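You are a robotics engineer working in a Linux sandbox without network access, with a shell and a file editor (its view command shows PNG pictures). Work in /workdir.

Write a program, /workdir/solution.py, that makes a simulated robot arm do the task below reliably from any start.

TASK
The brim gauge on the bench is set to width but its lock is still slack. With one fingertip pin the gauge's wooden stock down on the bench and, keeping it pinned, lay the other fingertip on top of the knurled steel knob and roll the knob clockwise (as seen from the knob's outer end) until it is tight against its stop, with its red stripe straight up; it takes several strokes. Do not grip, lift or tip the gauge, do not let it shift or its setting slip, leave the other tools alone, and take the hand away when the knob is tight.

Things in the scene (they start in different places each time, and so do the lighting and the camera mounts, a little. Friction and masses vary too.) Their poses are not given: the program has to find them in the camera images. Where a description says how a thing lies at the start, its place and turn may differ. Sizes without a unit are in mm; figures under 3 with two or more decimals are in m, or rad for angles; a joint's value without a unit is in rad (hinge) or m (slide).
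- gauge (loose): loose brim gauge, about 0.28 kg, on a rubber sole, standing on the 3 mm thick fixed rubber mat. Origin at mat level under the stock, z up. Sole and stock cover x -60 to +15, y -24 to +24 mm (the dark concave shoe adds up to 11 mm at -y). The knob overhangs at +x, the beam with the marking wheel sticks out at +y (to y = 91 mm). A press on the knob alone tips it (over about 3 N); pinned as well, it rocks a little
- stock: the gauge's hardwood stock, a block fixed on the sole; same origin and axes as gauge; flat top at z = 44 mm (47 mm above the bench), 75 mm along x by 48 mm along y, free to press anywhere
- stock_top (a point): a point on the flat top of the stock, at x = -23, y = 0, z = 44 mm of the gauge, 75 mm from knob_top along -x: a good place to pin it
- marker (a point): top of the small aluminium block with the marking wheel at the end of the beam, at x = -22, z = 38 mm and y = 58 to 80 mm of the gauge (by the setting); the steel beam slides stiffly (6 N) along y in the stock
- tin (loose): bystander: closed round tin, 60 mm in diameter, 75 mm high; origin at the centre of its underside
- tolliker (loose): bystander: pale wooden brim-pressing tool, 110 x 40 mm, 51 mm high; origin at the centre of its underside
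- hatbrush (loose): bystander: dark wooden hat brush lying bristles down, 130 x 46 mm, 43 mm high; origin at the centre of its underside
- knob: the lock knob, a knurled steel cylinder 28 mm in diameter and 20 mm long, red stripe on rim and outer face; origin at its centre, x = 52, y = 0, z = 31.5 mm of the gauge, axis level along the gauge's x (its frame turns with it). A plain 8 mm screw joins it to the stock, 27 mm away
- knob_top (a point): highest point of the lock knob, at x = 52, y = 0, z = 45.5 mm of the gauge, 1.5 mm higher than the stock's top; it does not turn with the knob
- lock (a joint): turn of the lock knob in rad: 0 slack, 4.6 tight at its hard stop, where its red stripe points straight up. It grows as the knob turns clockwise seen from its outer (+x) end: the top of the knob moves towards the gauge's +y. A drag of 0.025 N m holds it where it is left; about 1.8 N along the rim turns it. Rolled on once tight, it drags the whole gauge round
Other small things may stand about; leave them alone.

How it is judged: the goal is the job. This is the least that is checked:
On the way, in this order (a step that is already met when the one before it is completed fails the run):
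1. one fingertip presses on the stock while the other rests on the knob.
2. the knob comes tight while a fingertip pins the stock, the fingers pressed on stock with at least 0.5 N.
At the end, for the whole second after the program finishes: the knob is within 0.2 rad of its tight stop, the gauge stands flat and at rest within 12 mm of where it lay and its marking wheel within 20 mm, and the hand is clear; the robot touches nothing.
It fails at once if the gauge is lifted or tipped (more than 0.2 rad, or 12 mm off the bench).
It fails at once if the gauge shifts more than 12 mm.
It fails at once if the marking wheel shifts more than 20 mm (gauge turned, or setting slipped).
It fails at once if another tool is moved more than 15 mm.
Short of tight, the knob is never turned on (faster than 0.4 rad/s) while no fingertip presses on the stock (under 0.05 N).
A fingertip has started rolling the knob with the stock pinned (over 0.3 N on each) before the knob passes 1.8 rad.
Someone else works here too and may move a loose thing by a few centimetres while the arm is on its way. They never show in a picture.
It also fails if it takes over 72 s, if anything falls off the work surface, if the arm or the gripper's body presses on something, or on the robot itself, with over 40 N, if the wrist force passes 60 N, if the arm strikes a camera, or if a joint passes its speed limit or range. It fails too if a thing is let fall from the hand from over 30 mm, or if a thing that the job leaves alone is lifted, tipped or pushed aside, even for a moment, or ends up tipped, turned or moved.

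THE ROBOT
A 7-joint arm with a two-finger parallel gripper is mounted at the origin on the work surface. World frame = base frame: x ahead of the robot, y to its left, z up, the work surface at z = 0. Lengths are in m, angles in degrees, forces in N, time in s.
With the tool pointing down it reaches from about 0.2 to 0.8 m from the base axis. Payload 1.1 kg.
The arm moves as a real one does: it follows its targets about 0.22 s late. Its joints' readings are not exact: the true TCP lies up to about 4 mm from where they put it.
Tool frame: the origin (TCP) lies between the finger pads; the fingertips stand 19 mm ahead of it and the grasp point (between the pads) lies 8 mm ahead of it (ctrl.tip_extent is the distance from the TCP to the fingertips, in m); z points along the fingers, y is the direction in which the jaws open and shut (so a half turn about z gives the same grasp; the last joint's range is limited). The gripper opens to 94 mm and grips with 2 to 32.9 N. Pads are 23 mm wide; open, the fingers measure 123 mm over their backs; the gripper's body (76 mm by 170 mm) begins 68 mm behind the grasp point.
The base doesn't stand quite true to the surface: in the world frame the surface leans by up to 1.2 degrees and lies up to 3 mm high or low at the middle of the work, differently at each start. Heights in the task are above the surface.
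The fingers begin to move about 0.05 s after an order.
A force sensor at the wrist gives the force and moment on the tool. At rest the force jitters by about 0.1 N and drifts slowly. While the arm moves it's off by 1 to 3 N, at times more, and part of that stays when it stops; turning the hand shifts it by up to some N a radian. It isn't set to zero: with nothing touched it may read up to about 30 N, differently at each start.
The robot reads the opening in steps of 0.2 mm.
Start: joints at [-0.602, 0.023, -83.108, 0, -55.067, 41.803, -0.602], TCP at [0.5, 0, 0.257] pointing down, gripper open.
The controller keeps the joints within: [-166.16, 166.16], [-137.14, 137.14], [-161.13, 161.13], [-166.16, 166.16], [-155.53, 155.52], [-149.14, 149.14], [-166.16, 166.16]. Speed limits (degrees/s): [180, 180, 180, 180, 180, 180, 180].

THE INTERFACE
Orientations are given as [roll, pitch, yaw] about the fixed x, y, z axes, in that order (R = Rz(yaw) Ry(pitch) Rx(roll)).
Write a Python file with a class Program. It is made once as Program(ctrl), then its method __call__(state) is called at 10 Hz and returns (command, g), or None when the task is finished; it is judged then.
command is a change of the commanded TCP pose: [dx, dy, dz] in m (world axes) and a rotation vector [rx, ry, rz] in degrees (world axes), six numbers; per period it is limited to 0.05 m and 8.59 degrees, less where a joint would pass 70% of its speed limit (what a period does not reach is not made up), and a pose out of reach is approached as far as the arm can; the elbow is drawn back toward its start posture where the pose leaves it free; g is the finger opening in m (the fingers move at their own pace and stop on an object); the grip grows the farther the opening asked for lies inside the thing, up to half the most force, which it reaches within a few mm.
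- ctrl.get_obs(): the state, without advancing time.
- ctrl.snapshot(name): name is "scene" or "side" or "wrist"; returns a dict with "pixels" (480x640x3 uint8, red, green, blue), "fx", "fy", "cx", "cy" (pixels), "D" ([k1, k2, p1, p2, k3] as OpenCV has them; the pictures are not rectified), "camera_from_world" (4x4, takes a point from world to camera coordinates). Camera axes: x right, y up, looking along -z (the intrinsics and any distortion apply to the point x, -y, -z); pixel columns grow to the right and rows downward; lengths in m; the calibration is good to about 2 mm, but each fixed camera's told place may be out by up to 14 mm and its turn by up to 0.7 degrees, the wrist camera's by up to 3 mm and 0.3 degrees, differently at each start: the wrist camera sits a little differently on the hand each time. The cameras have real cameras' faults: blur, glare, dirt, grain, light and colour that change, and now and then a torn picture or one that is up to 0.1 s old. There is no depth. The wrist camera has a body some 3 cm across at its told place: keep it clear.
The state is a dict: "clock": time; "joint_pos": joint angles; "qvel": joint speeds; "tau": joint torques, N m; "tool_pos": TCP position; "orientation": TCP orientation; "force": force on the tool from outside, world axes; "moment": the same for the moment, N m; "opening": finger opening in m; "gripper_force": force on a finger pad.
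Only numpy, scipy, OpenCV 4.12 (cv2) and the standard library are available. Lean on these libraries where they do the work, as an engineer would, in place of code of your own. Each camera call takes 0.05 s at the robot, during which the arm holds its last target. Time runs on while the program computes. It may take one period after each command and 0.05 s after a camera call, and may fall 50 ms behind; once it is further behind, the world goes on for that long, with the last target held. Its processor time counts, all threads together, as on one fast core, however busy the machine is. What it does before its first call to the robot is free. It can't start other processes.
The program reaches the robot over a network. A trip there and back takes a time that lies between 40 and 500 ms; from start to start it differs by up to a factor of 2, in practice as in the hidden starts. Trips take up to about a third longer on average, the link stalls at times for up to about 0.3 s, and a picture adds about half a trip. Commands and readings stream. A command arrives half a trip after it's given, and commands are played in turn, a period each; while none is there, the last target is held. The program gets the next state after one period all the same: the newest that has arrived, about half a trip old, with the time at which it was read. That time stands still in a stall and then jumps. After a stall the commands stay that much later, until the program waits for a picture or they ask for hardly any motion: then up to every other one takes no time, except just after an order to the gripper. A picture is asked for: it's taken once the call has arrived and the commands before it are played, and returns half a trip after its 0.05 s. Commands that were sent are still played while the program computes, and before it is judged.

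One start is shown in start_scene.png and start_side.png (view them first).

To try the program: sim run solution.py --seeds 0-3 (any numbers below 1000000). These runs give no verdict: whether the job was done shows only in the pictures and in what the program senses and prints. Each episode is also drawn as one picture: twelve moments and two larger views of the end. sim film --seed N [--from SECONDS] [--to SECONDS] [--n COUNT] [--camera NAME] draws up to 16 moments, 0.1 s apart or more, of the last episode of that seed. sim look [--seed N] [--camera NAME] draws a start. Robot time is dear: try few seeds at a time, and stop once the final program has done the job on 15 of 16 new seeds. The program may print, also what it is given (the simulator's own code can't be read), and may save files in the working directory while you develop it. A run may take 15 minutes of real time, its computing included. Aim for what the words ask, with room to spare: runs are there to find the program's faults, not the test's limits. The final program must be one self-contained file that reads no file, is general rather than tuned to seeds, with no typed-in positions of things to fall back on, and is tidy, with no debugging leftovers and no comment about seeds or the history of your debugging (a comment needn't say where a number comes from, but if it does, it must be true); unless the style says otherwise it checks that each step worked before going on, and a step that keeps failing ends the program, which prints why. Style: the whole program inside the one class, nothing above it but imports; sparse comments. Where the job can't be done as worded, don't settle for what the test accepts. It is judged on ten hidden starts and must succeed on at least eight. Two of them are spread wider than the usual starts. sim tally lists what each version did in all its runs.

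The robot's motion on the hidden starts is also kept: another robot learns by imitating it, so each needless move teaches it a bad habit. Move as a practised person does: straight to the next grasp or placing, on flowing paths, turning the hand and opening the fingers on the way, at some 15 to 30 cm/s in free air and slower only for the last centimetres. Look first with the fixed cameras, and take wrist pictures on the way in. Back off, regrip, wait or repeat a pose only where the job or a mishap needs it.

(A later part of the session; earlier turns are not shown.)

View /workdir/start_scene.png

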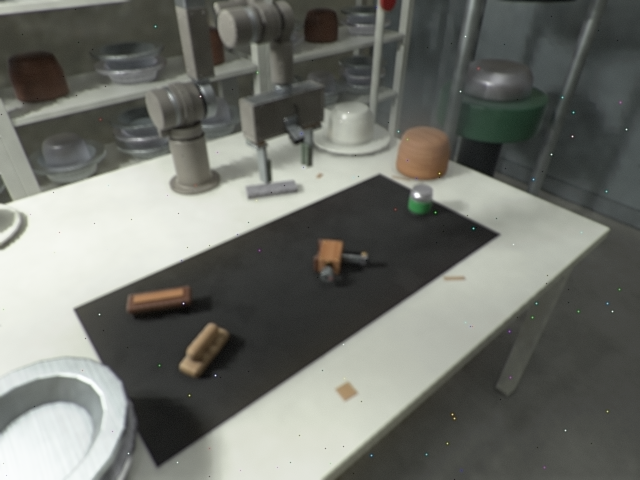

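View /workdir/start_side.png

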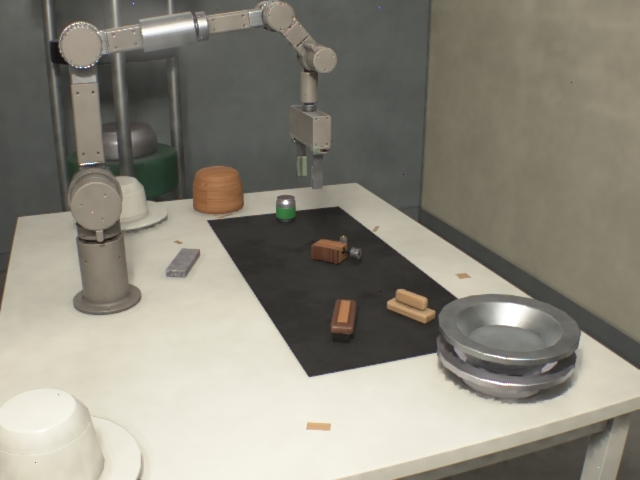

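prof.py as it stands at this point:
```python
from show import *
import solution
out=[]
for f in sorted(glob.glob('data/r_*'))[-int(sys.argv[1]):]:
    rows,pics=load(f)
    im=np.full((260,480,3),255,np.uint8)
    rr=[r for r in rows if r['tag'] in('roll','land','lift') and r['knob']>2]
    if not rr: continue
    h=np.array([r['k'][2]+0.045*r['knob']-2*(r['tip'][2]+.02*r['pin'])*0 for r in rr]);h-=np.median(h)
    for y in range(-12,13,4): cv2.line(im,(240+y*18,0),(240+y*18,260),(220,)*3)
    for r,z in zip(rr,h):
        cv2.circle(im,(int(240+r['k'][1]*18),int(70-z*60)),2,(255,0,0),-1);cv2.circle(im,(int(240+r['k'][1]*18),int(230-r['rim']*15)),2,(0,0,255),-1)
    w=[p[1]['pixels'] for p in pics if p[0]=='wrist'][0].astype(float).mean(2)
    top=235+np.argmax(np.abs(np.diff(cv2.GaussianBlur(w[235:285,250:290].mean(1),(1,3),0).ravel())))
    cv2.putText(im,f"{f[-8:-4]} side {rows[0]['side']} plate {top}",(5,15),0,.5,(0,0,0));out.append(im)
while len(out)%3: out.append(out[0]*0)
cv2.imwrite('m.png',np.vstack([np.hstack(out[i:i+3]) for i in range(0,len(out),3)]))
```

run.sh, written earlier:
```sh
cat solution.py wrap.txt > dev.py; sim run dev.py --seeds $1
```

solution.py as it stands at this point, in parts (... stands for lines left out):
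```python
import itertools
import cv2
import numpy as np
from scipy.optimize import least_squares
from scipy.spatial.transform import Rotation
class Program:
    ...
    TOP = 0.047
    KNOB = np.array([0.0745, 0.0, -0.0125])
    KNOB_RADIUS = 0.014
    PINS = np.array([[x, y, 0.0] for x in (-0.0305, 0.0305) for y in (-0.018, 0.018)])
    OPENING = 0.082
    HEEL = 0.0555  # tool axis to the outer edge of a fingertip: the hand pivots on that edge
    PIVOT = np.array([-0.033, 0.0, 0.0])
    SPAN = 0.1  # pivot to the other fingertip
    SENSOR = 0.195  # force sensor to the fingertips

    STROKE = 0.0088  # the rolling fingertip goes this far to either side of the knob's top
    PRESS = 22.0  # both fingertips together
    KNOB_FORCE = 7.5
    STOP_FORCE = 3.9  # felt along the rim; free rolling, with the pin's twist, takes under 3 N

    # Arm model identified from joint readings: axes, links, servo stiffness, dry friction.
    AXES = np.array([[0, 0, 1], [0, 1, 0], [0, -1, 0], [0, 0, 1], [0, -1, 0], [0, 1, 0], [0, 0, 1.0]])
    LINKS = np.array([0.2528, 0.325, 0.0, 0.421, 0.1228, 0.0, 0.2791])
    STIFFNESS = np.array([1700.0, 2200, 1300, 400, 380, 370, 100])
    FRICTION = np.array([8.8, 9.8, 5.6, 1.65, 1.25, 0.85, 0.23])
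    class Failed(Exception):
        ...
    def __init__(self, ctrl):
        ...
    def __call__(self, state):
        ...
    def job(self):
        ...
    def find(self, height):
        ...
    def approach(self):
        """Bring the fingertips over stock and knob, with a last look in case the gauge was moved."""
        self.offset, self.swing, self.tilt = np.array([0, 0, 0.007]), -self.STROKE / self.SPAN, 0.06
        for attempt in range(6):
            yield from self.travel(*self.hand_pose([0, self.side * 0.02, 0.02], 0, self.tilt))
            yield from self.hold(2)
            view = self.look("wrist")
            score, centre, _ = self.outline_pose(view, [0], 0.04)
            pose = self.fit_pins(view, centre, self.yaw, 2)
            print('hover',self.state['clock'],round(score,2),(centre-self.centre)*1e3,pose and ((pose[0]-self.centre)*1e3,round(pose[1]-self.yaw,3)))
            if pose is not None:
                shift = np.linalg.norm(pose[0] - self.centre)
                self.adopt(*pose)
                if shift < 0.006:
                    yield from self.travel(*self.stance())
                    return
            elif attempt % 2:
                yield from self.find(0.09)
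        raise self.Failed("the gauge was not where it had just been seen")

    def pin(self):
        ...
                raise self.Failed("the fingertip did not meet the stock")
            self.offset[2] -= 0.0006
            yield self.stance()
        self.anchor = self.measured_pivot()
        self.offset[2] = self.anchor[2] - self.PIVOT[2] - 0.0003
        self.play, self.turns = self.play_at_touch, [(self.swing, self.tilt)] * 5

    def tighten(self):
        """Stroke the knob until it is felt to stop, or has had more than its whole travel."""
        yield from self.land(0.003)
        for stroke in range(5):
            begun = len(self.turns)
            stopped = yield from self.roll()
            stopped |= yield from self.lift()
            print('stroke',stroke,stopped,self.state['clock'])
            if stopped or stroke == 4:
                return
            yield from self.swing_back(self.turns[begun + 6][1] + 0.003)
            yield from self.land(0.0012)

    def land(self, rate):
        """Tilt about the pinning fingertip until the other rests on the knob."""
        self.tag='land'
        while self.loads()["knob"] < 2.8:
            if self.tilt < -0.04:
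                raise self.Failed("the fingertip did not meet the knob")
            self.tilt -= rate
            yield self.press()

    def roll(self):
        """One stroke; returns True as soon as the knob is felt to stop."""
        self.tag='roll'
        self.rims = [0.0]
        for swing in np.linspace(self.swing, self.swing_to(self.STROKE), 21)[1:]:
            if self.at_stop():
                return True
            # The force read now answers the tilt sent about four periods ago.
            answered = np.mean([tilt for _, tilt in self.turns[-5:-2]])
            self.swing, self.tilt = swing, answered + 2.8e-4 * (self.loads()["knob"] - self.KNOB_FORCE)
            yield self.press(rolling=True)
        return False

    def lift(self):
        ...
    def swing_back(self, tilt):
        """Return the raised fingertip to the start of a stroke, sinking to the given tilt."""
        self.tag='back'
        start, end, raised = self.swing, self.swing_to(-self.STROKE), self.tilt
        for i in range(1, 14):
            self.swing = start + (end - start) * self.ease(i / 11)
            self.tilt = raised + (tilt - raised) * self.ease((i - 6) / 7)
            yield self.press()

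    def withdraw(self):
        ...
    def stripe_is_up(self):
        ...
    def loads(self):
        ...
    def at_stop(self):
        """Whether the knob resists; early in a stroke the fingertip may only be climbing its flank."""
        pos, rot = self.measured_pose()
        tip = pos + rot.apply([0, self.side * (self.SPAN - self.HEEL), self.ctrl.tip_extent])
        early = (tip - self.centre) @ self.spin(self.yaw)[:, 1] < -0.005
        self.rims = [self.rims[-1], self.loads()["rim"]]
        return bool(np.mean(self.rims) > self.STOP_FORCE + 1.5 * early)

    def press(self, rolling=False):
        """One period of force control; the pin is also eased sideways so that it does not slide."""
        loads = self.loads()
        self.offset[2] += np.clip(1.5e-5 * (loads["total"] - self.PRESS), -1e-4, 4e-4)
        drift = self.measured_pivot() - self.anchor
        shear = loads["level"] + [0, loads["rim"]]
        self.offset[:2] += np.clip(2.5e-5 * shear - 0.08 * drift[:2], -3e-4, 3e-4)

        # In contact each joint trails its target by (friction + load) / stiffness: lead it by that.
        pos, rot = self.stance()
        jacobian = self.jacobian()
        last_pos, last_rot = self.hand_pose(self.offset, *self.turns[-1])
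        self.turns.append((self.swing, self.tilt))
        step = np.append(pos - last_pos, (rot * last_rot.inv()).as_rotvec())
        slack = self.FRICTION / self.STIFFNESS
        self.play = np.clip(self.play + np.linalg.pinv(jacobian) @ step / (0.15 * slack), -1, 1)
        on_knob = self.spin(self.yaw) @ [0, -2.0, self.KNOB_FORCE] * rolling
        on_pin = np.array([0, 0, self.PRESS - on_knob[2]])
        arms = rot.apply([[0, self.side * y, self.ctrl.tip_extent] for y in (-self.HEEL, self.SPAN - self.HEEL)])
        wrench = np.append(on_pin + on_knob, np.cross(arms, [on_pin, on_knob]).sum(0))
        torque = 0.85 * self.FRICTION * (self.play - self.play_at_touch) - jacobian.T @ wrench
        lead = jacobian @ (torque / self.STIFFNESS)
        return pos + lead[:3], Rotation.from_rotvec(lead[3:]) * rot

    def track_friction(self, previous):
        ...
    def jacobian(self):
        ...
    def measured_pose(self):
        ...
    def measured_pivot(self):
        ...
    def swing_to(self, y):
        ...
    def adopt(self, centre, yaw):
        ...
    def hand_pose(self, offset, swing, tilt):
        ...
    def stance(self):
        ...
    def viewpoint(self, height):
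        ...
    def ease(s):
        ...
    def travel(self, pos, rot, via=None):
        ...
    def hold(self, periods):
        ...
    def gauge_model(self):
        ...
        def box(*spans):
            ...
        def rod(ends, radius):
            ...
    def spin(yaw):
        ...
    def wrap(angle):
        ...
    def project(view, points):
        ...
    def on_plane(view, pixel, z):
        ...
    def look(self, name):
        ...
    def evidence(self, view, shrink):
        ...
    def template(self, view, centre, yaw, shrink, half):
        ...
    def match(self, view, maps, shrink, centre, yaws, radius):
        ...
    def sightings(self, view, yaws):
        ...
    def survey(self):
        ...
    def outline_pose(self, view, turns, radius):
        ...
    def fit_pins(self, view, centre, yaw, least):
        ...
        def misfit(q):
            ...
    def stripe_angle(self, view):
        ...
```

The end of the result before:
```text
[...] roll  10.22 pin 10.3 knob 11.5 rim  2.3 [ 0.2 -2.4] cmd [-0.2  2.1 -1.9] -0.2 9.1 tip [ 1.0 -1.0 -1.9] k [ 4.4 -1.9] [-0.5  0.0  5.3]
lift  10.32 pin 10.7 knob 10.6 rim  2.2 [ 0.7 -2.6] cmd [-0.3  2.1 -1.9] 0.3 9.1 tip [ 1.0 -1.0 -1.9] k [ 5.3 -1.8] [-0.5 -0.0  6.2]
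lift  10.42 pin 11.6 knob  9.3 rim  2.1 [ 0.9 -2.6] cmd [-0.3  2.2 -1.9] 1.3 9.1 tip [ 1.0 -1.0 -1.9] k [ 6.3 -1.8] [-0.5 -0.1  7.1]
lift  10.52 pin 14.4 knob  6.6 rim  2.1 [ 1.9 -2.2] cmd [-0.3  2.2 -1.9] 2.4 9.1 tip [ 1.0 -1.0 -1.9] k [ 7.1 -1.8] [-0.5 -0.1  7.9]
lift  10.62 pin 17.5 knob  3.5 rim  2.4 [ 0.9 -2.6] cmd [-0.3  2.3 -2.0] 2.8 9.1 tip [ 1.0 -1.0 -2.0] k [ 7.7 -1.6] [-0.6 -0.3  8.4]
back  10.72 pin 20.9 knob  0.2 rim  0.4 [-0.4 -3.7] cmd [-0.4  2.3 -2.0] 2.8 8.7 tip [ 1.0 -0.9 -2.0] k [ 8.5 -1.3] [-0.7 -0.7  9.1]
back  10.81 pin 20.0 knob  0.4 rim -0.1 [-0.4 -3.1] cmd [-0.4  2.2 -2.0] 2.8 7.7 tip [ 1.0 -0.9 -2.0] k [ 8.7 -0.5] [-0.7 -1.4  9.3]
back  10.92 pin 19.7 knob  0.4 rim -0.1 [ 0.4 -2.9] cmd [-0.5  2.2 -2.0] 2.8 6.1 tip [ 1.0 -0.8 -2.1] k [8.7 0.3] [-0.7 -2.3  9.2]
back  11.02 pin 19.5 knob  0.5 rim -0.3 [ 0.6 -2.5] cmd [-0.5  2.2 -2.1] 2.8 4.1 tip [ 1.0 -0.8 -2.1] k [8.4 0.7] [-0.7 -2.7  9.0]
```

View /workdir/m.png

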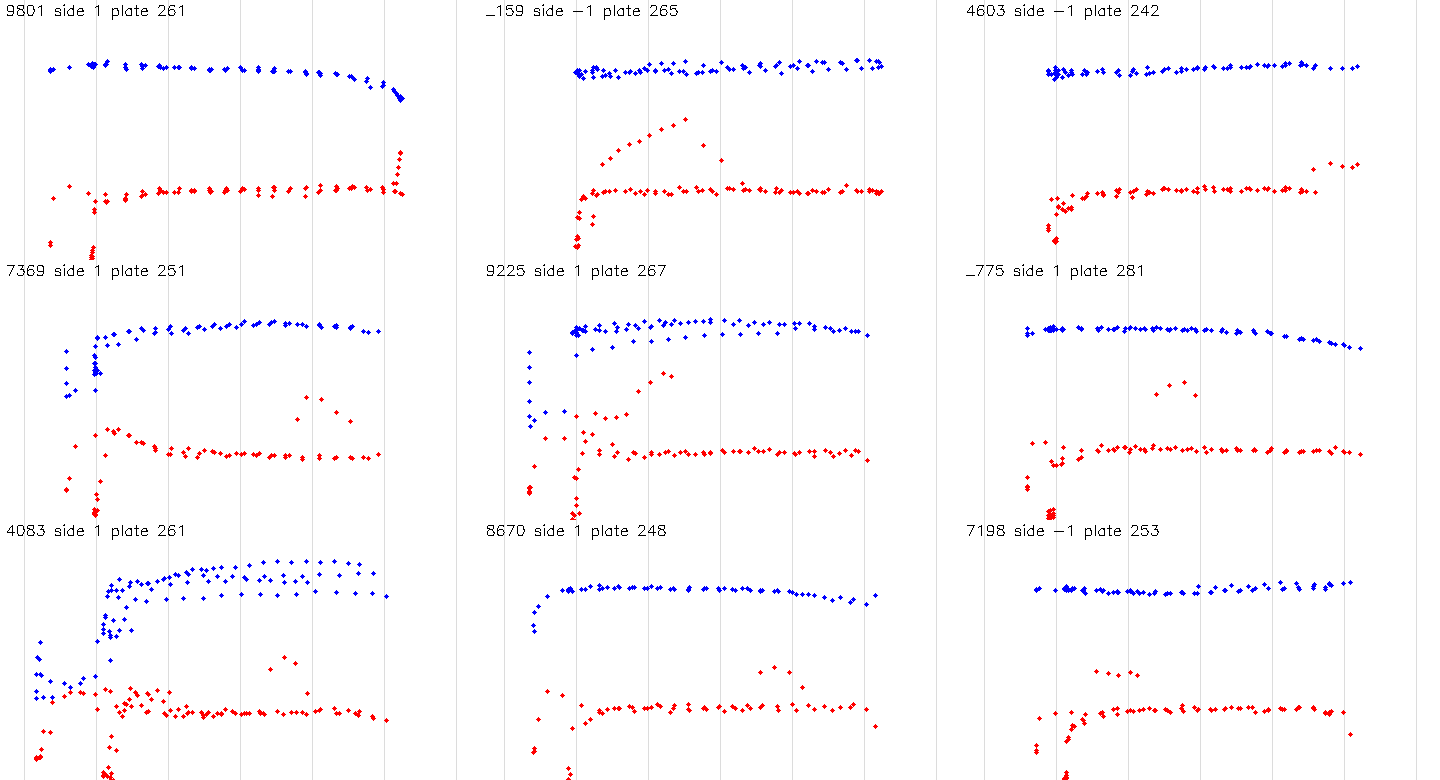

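```bash
cd /workdir; python3 - <<'E'
s=open('solution.py').read()
def between(a,b,new):
    global s
    i=s.index(a);j=s.index(b,i);s=s[:i]+new+s[j:]
def rep(a,b):
    global s
    assert a in s,a
    s=s.replace(a,b)
between('    STROKE = ','    PRESS','''    START, END = -0.007, 0.0095  # a stroke: the rolling fingertip's y across the knob's top
''')
between('    STOP_FORCE','\n    # Arm','')
rep('-self.STROKE / self.SPAN','self.START / self.SPAN')
rep('swing_to(-self.STROKE)','swing_to(self.START)');rep('swing_to(self.STROKE)','swing_to(self.END)')
between('''                shift = np.linalg''','            elif attempt % 2','''                if np.linalg.norm(pose[0] - self.centre) < 0.0035 and abs(pose[1] - self.yaw) < 0.03:
                    yield from self.travel(*self.stance())
                    return
                self.adopt(*pose)
''')
between('    def tighten(self)','    def roll(self)','''    def tighten(self):
        """Stroke the knob until it is felt to stop, or has had more than its whole travel."""
        if not (yield from self.land(0.003, -0.04)):
            raise self.Failed("the fingertip did not meet the knob")
        for stroke in range(5):
            stopped = yield from self.roll()
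            level = np.median([tilt for _, tilt in self.turns[-12:]])
            stopped |= yield from self.lift()
            print('stroke',stroke,stopped,self.state['clock'])
            if stopped or stroke == 4:
                return
            yield from self.swing_back(level + 0.003)
            yield from self.land(0.0012, level - 0.005)

    def land(self, rate, lowest):
        """Tilt about the pinning fingertip; returns True once the other rests on the knob."""
        self.tag='land'
        start = self.swing_to(self.START)
        while self.loads()["knob"] < 2.8:
            if self.tilt < lowest:
                return False
            self.tilt -= rate
            if rate > 0.002:
                self.swing += np.clip(start - self.swing, -0.005, 0.005)
            yield self.press()
        return True

''')
rep('''            self.swing, self.tilt = swing, answered + 2.8e-4 * (self.loads()["knob"] - self.KNOB_FORCE)
''','''            excess = self.loads()["knob"] - self.KNOB_FORCE
            self.swing, self.tilt = swing, answered + 2.8e-4 * (excess + 1.5 * max(excess - 5, 0))
''')
rep('self.END), 21)','self.END), 19)')
rep('''< -0.005
        self.rims = [self.rims[-1], self.loads()["rim"]]
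        return bool(np.mean(self.rims) > self.STOP_FORCE + 1.5 * early)''','''< -0.004
        loads = self.loads()
        self.rims = [self.rims[-1], loads["rim"]]
        return bool(np.mean(self.rims) > max(3.7, 2.9 + 0.12 * loads["knob"]) + 1.2 * early)''')
# the first landing alone needs the swing put right
rep('''        start = self.swing_to(self.START)
''','')
rep('''            if rate > 0.002:
                self.swing += np.clip(start - self.swing, -0.005, 0.005)
''','''            if start is not None:
                self.swing += np.clip(start - self.swing, -0.005, 0.005)
''')
rep('def land(self, rate, lowest)','def land(self, rate, lowest, start=None)')
rep('self.land(0.003, -0.04)','self.land(0.003, -0.04, self.swing_to(self.START))')
open('solution.py','w').write(s)
E
sh run.sh 10-16 | grep -v -e drawn -e 'red ' -e printed; python3 show.py 7
```

View /workdir/m.png

```text
seed 10: ran (26.08 s, 0.57 s of it while the program computed)
  peaks (forces smoothed over 0.04 s; joint_speed as a share of its limit): {'wrist_N': 29.41, 'joint_speed': 0.14}
    survey [1.8201 1.3214 1.0988 0.8029] 2
    find 1.5417 0.94 [ -2.0376 -20.9661   0.    ] (array([ -3.3497, -22.13  ,   0.2733]), np.float64(-0.104), (array([ 0.5715, -0.0534,  0.0473]), np.float64(1.4667828463867862)))
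    hover 2.525 0.63 [ 3.3335  1.3642 -0.    ] (array([ 0.4586, -0.0301,  0.0051]), np.float64(0.0))
    stroke 0 False 8.65
    stroke 1 False 12.6583
    stroke 2 False 16.55
    stroke 3 False 20.6583
    stroke 4 True 23.45
    find 24.55 0.87 [ 2.1773 -0.2087  0.    ] (array([-0.0076,  0.1898,  0.2931]), np.float64(0.001), (array([ 0.5715, -0.0532,  0.0476]), np.float64(1.4673418655282504)))
    stripe 0.026328727329567266
    The knob is tight, its stripe straight up.
    id 2364
seed 11: ran (26.7 s, 0.5 s of it while the program computed)
  peaks (forces smoothed over 0.04 s; joint_speed as a share of its limit): {'wrist_N': 26.87, 'joint_speed': 0.49}
    survey [2.0536 1.3521 1.3015 0.923 ] 2
    find 2.1667 0.88 [ 8.8918  5.5437 -0.    ] (array([ 8.341 ,  4.8517, -1.6035]), np.float64(-0.025), (array([ 0.5269, -0.0401,  0.0454]), np.float64(2.767553148970193)))
    hover 3.05 0.46 [ 3.643   5.6248 -0.    ] (array([ 0.3491,  2.0738, -0.0009]), np.float64(-0.003))
    stroke 0 False 9.5667
    stroke 1 False 13.4667
    stroke 2 False 17.3667
    stroke 3 False 21.2667
    stroke 4 True 24.0667
    find 25.1667 0.79 [ 0.7601  2.0167 -0.    ] (array([-0.1565, -0.1485,  0.1525]), np.float64(-0.001), (array([ 0.5267, -0.0402,  0.0455]), np.float64(2.766054026376921)))
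    stripe -0.014008682847925665
    The knob is tight, its stripe straight up.
    id 2241
seed 12: ran (24.02 s, 0.67 s of it while the program computed)
  peaks (forces smoothed over 0.04 s; joint_speed as a share of its limit): {'wrist_N': 25.13, 'joint_speed': 0.24}
    survey [2.0099 1.3966 1.3677 1.221 ] 2
    find 1.675 0.87 [ 13.9899 -15.2641  -0.    ] (array([ 14.5601, -13.6091,   6.4843]), np.float64(0.019), (array([ 0.612 , -0.0045,  0.0535]), np.float64(5.080872477714766)))
    hover 2.5917 0.67 [ 0. -0. -0.] (array([0.1767, 0.0105, 0.0522]), np.float64(-0.002))
    stroke 0 False 9.1167
    stroke 1 False 13.1167
    stroke 2 False 17.1167
    stroke 3 True 20.9167
    find 22.0167 1.0 [-2.0562 -0.7826 -0.    ] None
    find 22.4583 0.93 [ 0.  0. -0.] (array([0.1131, 0.3401, 0.3639]), np.float64(0.017), (array([ 0.6121, -0.0042,  0.0538]), np.float64(5.097979563912188)))
    stripe -0.01128542931069623
    The knob is tight, its stripe straight up.
    id 4568
seed 13: ran (27.37 s, 0.5 s of it while the program computed)
  peaks (forces smoothed over 0.04 s; joint_speed as a share of its limit): {'wrist_N': 25.84, 'joint_speed': 0.38}
    survey [2.2655 1.5302 1.3766 1.034 ] 2
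    find 1.975 0.87 [ 6.648  -8.7635 -0.    ] (array([ 6.6708, -7.5526,  3.4345]), np.float64(0.103), (array([0.6028, 0.0981, 0.0504]), np.float64(5.862919411962057)))
    hover 2.8667 0.61 [5.0829 3.1086 0.    ] (array([0.2977, 0.9222, 0.0341]), np.float64(0.001))
    stroke 0 False 9.7833
    stroke 1 False 13.7833
    stroke 2 False 17.7833
    stroke 3 False 21.8833
    stroke 4 True 24.7833
    find 25.8833 0.91 [-0.9268 -1.9924  0.    ] (array([-0.2107, -0.132 , -0.0417]), np.float64(0.026), (array([0.6026, 0.0979, 0.0504]), np.float64(5.889258627430794)))
    stripe -0.0027876995087563763
    The knob is tight, its stripe straight up.
    id 3507
seed 14: ran (22.35 s, 0.47 s of it while the program computed)
  peaks (forces smoothed over 0.04 s; joint_speed as a share of its limit): {'wrist_N': 26.46, 'joint_speed': 0.45}
    survey [1.9054 1.3383 1.1671 1.0296] 2
    find 1.5417 1.01 [ 8.164  -6.2934 -0.    ] (array([ 6.4294, -4.659 ,  2.5763]), np.float64(0.004), (array([0.5769, 0.0115, 0.0496]), np.float64(0.8771098220350108)))
    hover 2.4333 0.6 [ 2.5677 -1.9853  0.    ] (array([-0.0435, -0.0366,  0.0069]), np.float64(-0.002))
    stroke 0 False 8.6417
    stroke 1 False 12.4417
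    stroke 2 False 16.35
    stroke 3 True 19.75
    find 20.8417 0.89 [ 1.7075 -1.3645  0.    ] (array([-0.2403,  0.1153,  0.2066]), np.float64(-0.002), (array([0.5767, 0.0116, 0.0498]), np.float64(0.8750270218949747)))
    stripe 0.018544689302594574
    The knob is tight, its stripe straight up.
    id 1745
seed 15: ran (23.54 s, 0.48 s of it while the program computed)
  peaks (forces smoothed over 0.04 s; joint_speed as a share of its limit): {'wrist_N': 29.1, 'joint_speed': 0.44}
    survey [1.6622 1.2918 0.9729 0.7829] 2
    find 1.7667 0.97 [ 4.359   2.0453 -0.    ] (array([2.7147, 1.8998, 1.7424]), np.float64(-0.12), (array([0.547 , 0.0833, 0.0487]), np.float64(0.7528521371244922)))
    hover 2.6583 0.6 [ 6.9855 -4.6171  0.    ] (array([ 2.5149, -2.6443, -0.027 ]), np.float64(-0.001))
    hover 2.9833 0.48 [ 2.2799 -0.0559  0.    ] (array([-1.8263,  1.7777, -0.0115]), np.float64(0.001))
    stroke 0 False 9.2167
    stroke 1 False 13.2167
    stroke 2 False 17.2167
    stroke 3 True 20.9167
    find 22.0167 0.86 [-1.5094  1.5355  0.    ] (array([-2.414 ,  2.2269, -0.1266]), np.float64(0.008), (array([0.5471, 0.0829, 0.0486]), np.float64(0.759380848108952)))
    stripe 0.010920514351952442
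    The knob is tight, its stripe straight up.
    id 1385
seed 16: ran (23.24 s, 0.58 s of it while the program computed)
  peaks (forces smoothed over 0.04 s; joint_speed as a share of its limit): {'wrist_N': 26.31, 'joint_speed': 0.34}
    survey [1.4208 1.0528 0.9701 0.9175] 2
    find 1.9 0.68 [-10.6421 -16.3765  -0.    ] (array([-11.0287, -16.143 ,   7.7008]), np.float64(-0.143), (array([ 0.568 , -0.1198,  0.0547]), np.float64(1.9518262443336003)))
    hover 2.7167 0.39 [ 2.9196  1.3472 -0.    ] (array([ 0.2949,  0.1127, -0.032 ]), np.float64(-0.002))
    stroke 0 False 9.475
    stroke 1 False 13.475
    stroke 2 False 17.375
    stroke 3 True 20.5667
    find 21.675 0.8 [0. 0. 0.] (array([-0.2261, -0.0138, -0.3739]), np.float64(-0.0), (array([ 0.5678, -0.1199,  0.0543]), np.float64(1.951697381813343)))
    stripe -0.021286104315903165
    The knob is tight, its stripe straight up.
    id 7368
7 run
```

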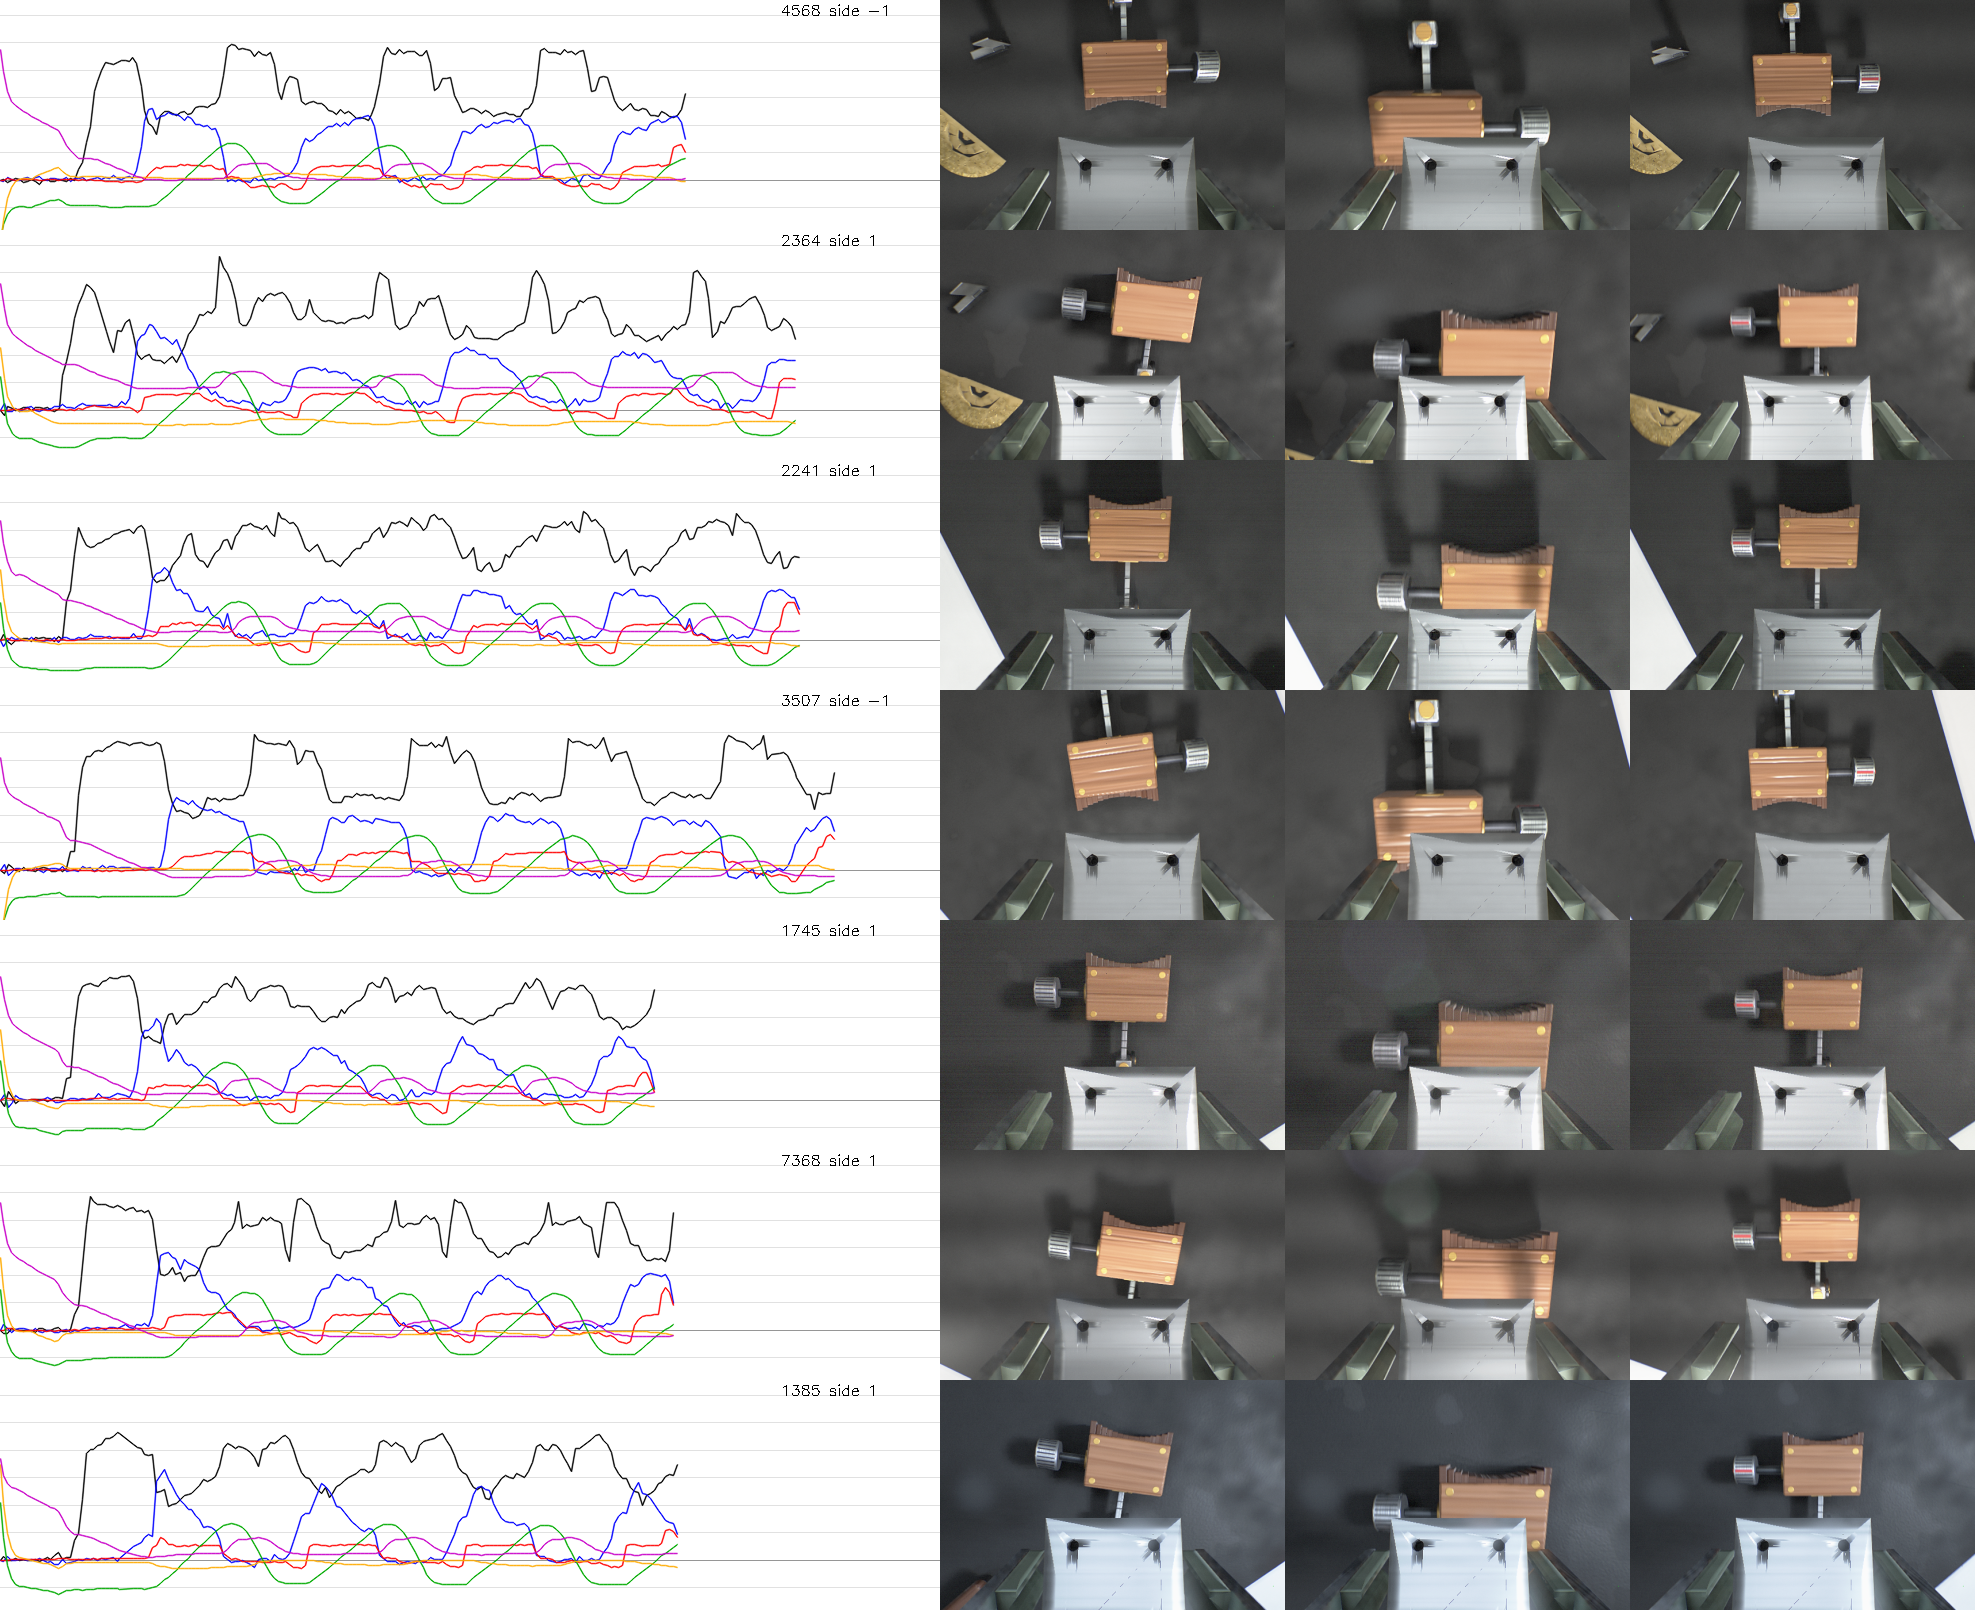

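```bash
cd /workdir; python3 prof.py 7; python3 show.py t 2364 | sed -n '72,112p'; python3 - <<'E'
import pickle,glob,numpy as np,cv2,solution
for f in sorted(glob.glob('data/r_*')):
    if f[-8:-4] in('4568','4603'):
        log,pics=pickle.load(open(f,'rb'));w=[p for p in pics if p[0]=='wrist']
        if len(w)==4: cv2.imwrite(f'bad_{f[-8:-4]}.png',w[-2][1]['pixels'][:260,:,::-1])
cv2.imwrite('bad.png',np.hstack([cv2.imread(f) for f in glob.glob('bad_*.png')]))
E
```

View /workdir/m.png

View /workdir/bad.png

```text
land  10.15 pin 21.2 knob  1.4 rim -0.3 [1.0 0.2] cmd [ 0.0 -1.1  0.8] 1.9 -4.4 tip [-0.5 -1.6  2.0] k [-6.3  4.8] [-0.3 -2.7 -4.5]
land  10.26 pin 21.3 knob  1.5 rim -0.4 [0.8 0.4] cmd [ 0.1 -1.2  0.8] 1.8 -4.4 tip [-0.5 -1.6  2.0] k [-6.4  4.5] [-0.3 -2.5 -4.6]
land  10.35 pin 20.8 knob  2.0 rim -0.7 [0.8 0.5] cmd [ 0.1 -1.3  0.8] 1.7 -4.4 tip [-0.5 -1.6  2.0] k [-6.4  4.4] [-0.2 -2.3 -4.6]
roll  10.46 pin 19.3 knob  3.6 rim -1.0 [0.4 0.5] cmd [ 0.2 -1.4  0.8] 1.9 -3.6 tip [-0.4 -1.6  2.0] k [-6.5  4.3] [-0.2 -2.2 -4.7]
roll  10.55 pin 17.7 knob  5.6 rim -1.4 [0.0 0.9] cmd [ 0.2 -1.4  0.9] 1.8 -2.7 tip [-0.4 -1.7  2.1] k [-6.5  4.2] [-0.2 -2.1 -4.7]
roll  10.65 pin 16.4 knob  6.9 rim -1.4 [0.1 1.0] cmd [ 0.2 -1.5  0.9] 1.8 -1.8 tip [-0.4 -1.7  2.1] k [-6.5  4.1] [-0.2 -2.0 -4.7]
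roll  10.76 pin 16.5 knob  7.4 rim  1.1 [0.1 1.5] cmd [ 0.3 -1.5  0.9] 1.8 -1.0 tip [-0.4 -1.7  2.1] k [-6.4  4.1] [-0.2 -2.0 -4.5]
roll  10.85 pin 17.2 knob  7.5 rim  1.9 [0.8 2.9] cmd [ 0.3 -1.5  0.9] 1.8 -0.1 tip [-0.4 -1.7  2.1] k [-5.8  4.1] [-0.1 -2.0 -4.0]
roll  10.96 pin 20.0 knob  7.8 rim  2.4 [1.9 2.5] cmd [ 0.4 -1.4  1.0] 1.8 0.8 tip [-0.4 -1.8  2.0] k [-5.0  4.1] [-0.0 -2.0 -3.1]
roll  11.06 pin 17.8 knob  7.7 rim  2.8 [2.2 1.5] cmd [ 0.5 -1.4  1.1] 1.8 1.6 tip [-0.4 -1.8  2.0] k [-4.1  4.1] [-0.0 -2.0 -2.3]
roll  11.16 pin 16.9 knob  7.6 rim  2.9 [ 2.0 -0.0] cmd [ 0.6 -1.3  1.1] 1.8 2.5 tip [-0.4 -1.9  2.1] k [-3.3  4.1] [-0.0 -2.0 -1.3]
roll  11.25 pin 16.3 knob  7.2 rim  2.9 [ 1.9 -0.9] cmd [ 0.6 -1.3  1.1] 1.8 3.4 tip [-0.5 -1.9  2.1] k [-2.5  4.1] [-0.1 -2.0 -0.5]
roll  11.35 pin 16.0 knob  7.6 rim  2.9 [ 1.8 -0.8] cmd [ 0.7 -1.3  1.2] 1.8 4.2 tip [-0.5 -2.0  2.1] k [-1.6  4.1] [-0.1 -2.0  0.3]
roll  11.45 pin 16.2 knob  6.8 rim  3.0 [ 2.0 -0.8] cmd [ 0.8 -1.3  1.2] 1.8 5.1 tip [-0.5 -2.1  2.1] k [-0.8  4.1] [-0.1 -2.0  1.2]
roll  11.56 pin 16.0 knob  7.0 rim  2.8 [ 1.8 -0.5] cmd [ 0.9 -1.3  1.2] 1.8 6.0 tip [-0.5 -2.2  2.1] k [0.0 4.1] [-0.1 -2.0  2.1]
roll  11.65 pin 15.6 knob  7.0 rim  3.0 [ 1.7 -1.1] cmd [ 1.0 -1.3  1.2] 1.8 6.8 tip [-0.5 -2.2  2.1] k [0.8 4.1] [-0.2 -2.0  2.9]
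roll  11.76 pin 16.0 knob  6.7 rim  2.9 [ 1.6 -1.0] cmd [ 1.0 -1.2  1.2] 1.8 7.7 tip [-0.5 -2.3  2.1] k [1.7 4.1] [-0.2 -2.0  3.8]
roll  11.85 pin 15.7 knob  6.8 rim  2.8 [ 1.3 -1.1] cmd [ 1.1 -1.2  1.2] 1.8 8.5 tip [-0.5 -2.3  2.1] k [2.5 4.1] [-0.2 -2.0  4.6]
roll  11.95 pin 16.2 knob  6.2 rim  3.0 [ 1.1 -1.6] cmd [ 1.2 -1.2  1.2] 1.7 9.4 tip [-0.5 -2.4  2.1] k [3.3 4.1] [-0.2 -2.0  5.5]
roll  12.05 pin 16.6 knob  5.3 rim  3.1 [ 1.0 -1.7] cmd [ 1.2 -1.2  1.2] 1.7 10.3 tip [-0.5 -2.4  2.0] k [4.2 4.1] [-0.2 -2.0  6.4]
roll  12.16 pin 16.6 knob  5.6 rim  3.2 [ 0.7 -2.1] cmd [ 1.3 -1.1  1.2] 1.7 11.1 tip [-0.5 -2.5  2.0] k [5.1 4.1] [-0.3 -2.0  7.3]
lift  12.25 pin 16.8 knob  5.3 rim  2.9 [ 0.3 -1.8] cmd [ 1.3 -1.1  1.2] 2.2 11.1 tip [-0.5 -2.5  2.0] k [5.8 4.1] [-0.3 -2.0  8.1]
lift  12.36 pin 17.2 knob  4.5 rim  3.0 [ 1.2 -2.2] cmd [ 1.4 -1.1  1.2] 3.2 11.1 tip [-0.5 -2.5  2.0] k [6.8 4.0] [-0.3 -1.9  9.0]
lift  12.45 pin 16.6 knob  4.3 rim  2.5 [ 0.4 -1.9] cmd [ 1.4 -1.1  1.2] 4.3 11.1 tip [-0.5 -2.5  2.0] k [7.6 4.0] [-0.3 -1.9  9.8]
lift  12.56 pin 17.2 knob  3.4 rim  1.8 [-0.1 -0.8] cmd [ 1.5 -1.0  1.2] 4.7 11.1 tip [-0.5 -2.6  2.0] k [8.3 4.0] [-0.2 -1.9 10.5]
back  12.66 pin 23.0 knob  2.4 rim  1.3 [-2.7  0.1] cmd [ 1.4 -1.0  1.3] 4.7 10.8 tip [-0.4 -2.6  2.0] k [8.8 4.2] [-0.2 -2.2 11.0]
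back  12.75 pin 24.9 knob  2.3 rim  1.5 [-3.0 -0.3] cmd [ 1.4 -1.0  1.3] 4.7 9.9 tip [-0.4 -2.6  1.9] k [8.9 4.9] [-0.2 -2.9 11.1]
back  12.85 pin 24.4 knob  2.4 rim  0.8 [-3.2 -0.1] cmd [ 1.3 -0.9  1.4] 4.7 8.5 tip [-0.4 -2.6  1.9] k [8.8 5.7] [-0.2 -3.6 11.0]
back  12.95 pin 23.9 knob  1.7 rim  0.6 [-2.9 -0.3] cmd [ 1.3 -0.9  1.5] 4.7 6.6 tip [-0.4 -2.6  1.9] k [8.5 6.1] [-0.3 -4.0 10.8]
back  12.96 pin 23.8 knob  1.7 rim  0.7 [-3.0 -0.3] cmd [ 1.2 -0.9  1.5] 4.7 4.5 tip [-0.4 -2.6  1.9] k [8.5 6.1] [-0.3 -4.1 10.7]
back  13.15 pin 15.6 knob  1.1 rim  0.0 [-4.0 -3.2] cmd [ 1.2 -1.0  1.4] 4.7 2.3 tip [-0.4 -2.5  2.0] k [7.6 6.4] [-0.3 -4.3  9.7]
back  13.25 pin 14.6 knob  1.2 rim  0.1 [-4.3 -5.0] cmd [ 1.1 -1.1  1.3] 4.6 0.1 tip [-0.4 -2.4  2.0] k [7.0 6.5] [-0.4 -4.3  9.1]
back  13.35 pin 15.1 knob  1.1 rim -0.0 [-3.4 -3.6] cmd [ 1.0 -1.3  1.2] 4.2 -1.7 tip [-0.4 -2.3  2.0] k [5.8 6.5] [-0.3 -4.3  7.8]
back  13.45 pin 15.4 knob  1.6 rim -0.1 [-3.7 -3.2] cmd [ 1.0 -1.4  1.2] 3.7 -3.2 tip [-0.4 -2.2  2.0] k [4.1 6.5] [-0.3 -4.3  6.2]
back  13.56 pin 16.8 knob  1.0 rim -0.0 [-2.4 -2.4] cmd [ 0.9 -1.5  1.1] 3.1 -4.1 tip [-0.4 -2.1  2.0] k [2.0 6.5] [-0.3 -4.3  4.0]
back  13.65 pin 17.6 knob  1.5 rim -0.3 [-2.2 -1.2] cmd [ 0.9 -1.5  1.1] 2.6 -4.4 tip [-0.4 -2.0  2.0] k [0.1 6.5] [-0.3 -4.3  2.1]
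back  13.75 pin 19.7 knob  0.4 rim -0.4 [-1.7 -0.8] cmd [ 0.9 -1.6  1.0] 2.2 -4.4 tip [-0.4 -2.0  2.0] k [-2.1  6.5] [-0.3 -4.3 -0.1]
back  13.85 pin 18.7 knob  1.5 rim -0.2 [-1.2 -0.7] cmd [ 0.9 -1.7  1.0] 2.1 -4.4 tip [-0.5 -1.9  2.0] k [-3.9  6.3] [-0.2 -4.1 -1.9]
land  13.96 pin 20.1 knob  1.0 rim -0.6 [-0.7  0.2] cmd [ 0.9 -1.7  1.0] 2.0 -4.4 tip [-0.5 -1.9  2.0] k [-5.2  5.7] [-0.2 -3.6 -3.3]
land  14.06 pin 20.3 knob  1.3 rim -0.6 [-0.9  0.4] cmd [ 0.9 -1.8  1.0] 1.8 -4.4 tip [-0.5 -1.9  2.0] k [-6.0  5.1] [-0.2 -3.0 -4.0]
land  14.16 pin 20.3 knob  1.6 rim -0.3 [-1.1  0.3] cmd [ 1.0 -1.8  1.0] 1.7 -4.4 tip [-0.5 -1.9  2.0] k [-6.4  4.7] [-0.1 -2.6 -4.4]
```

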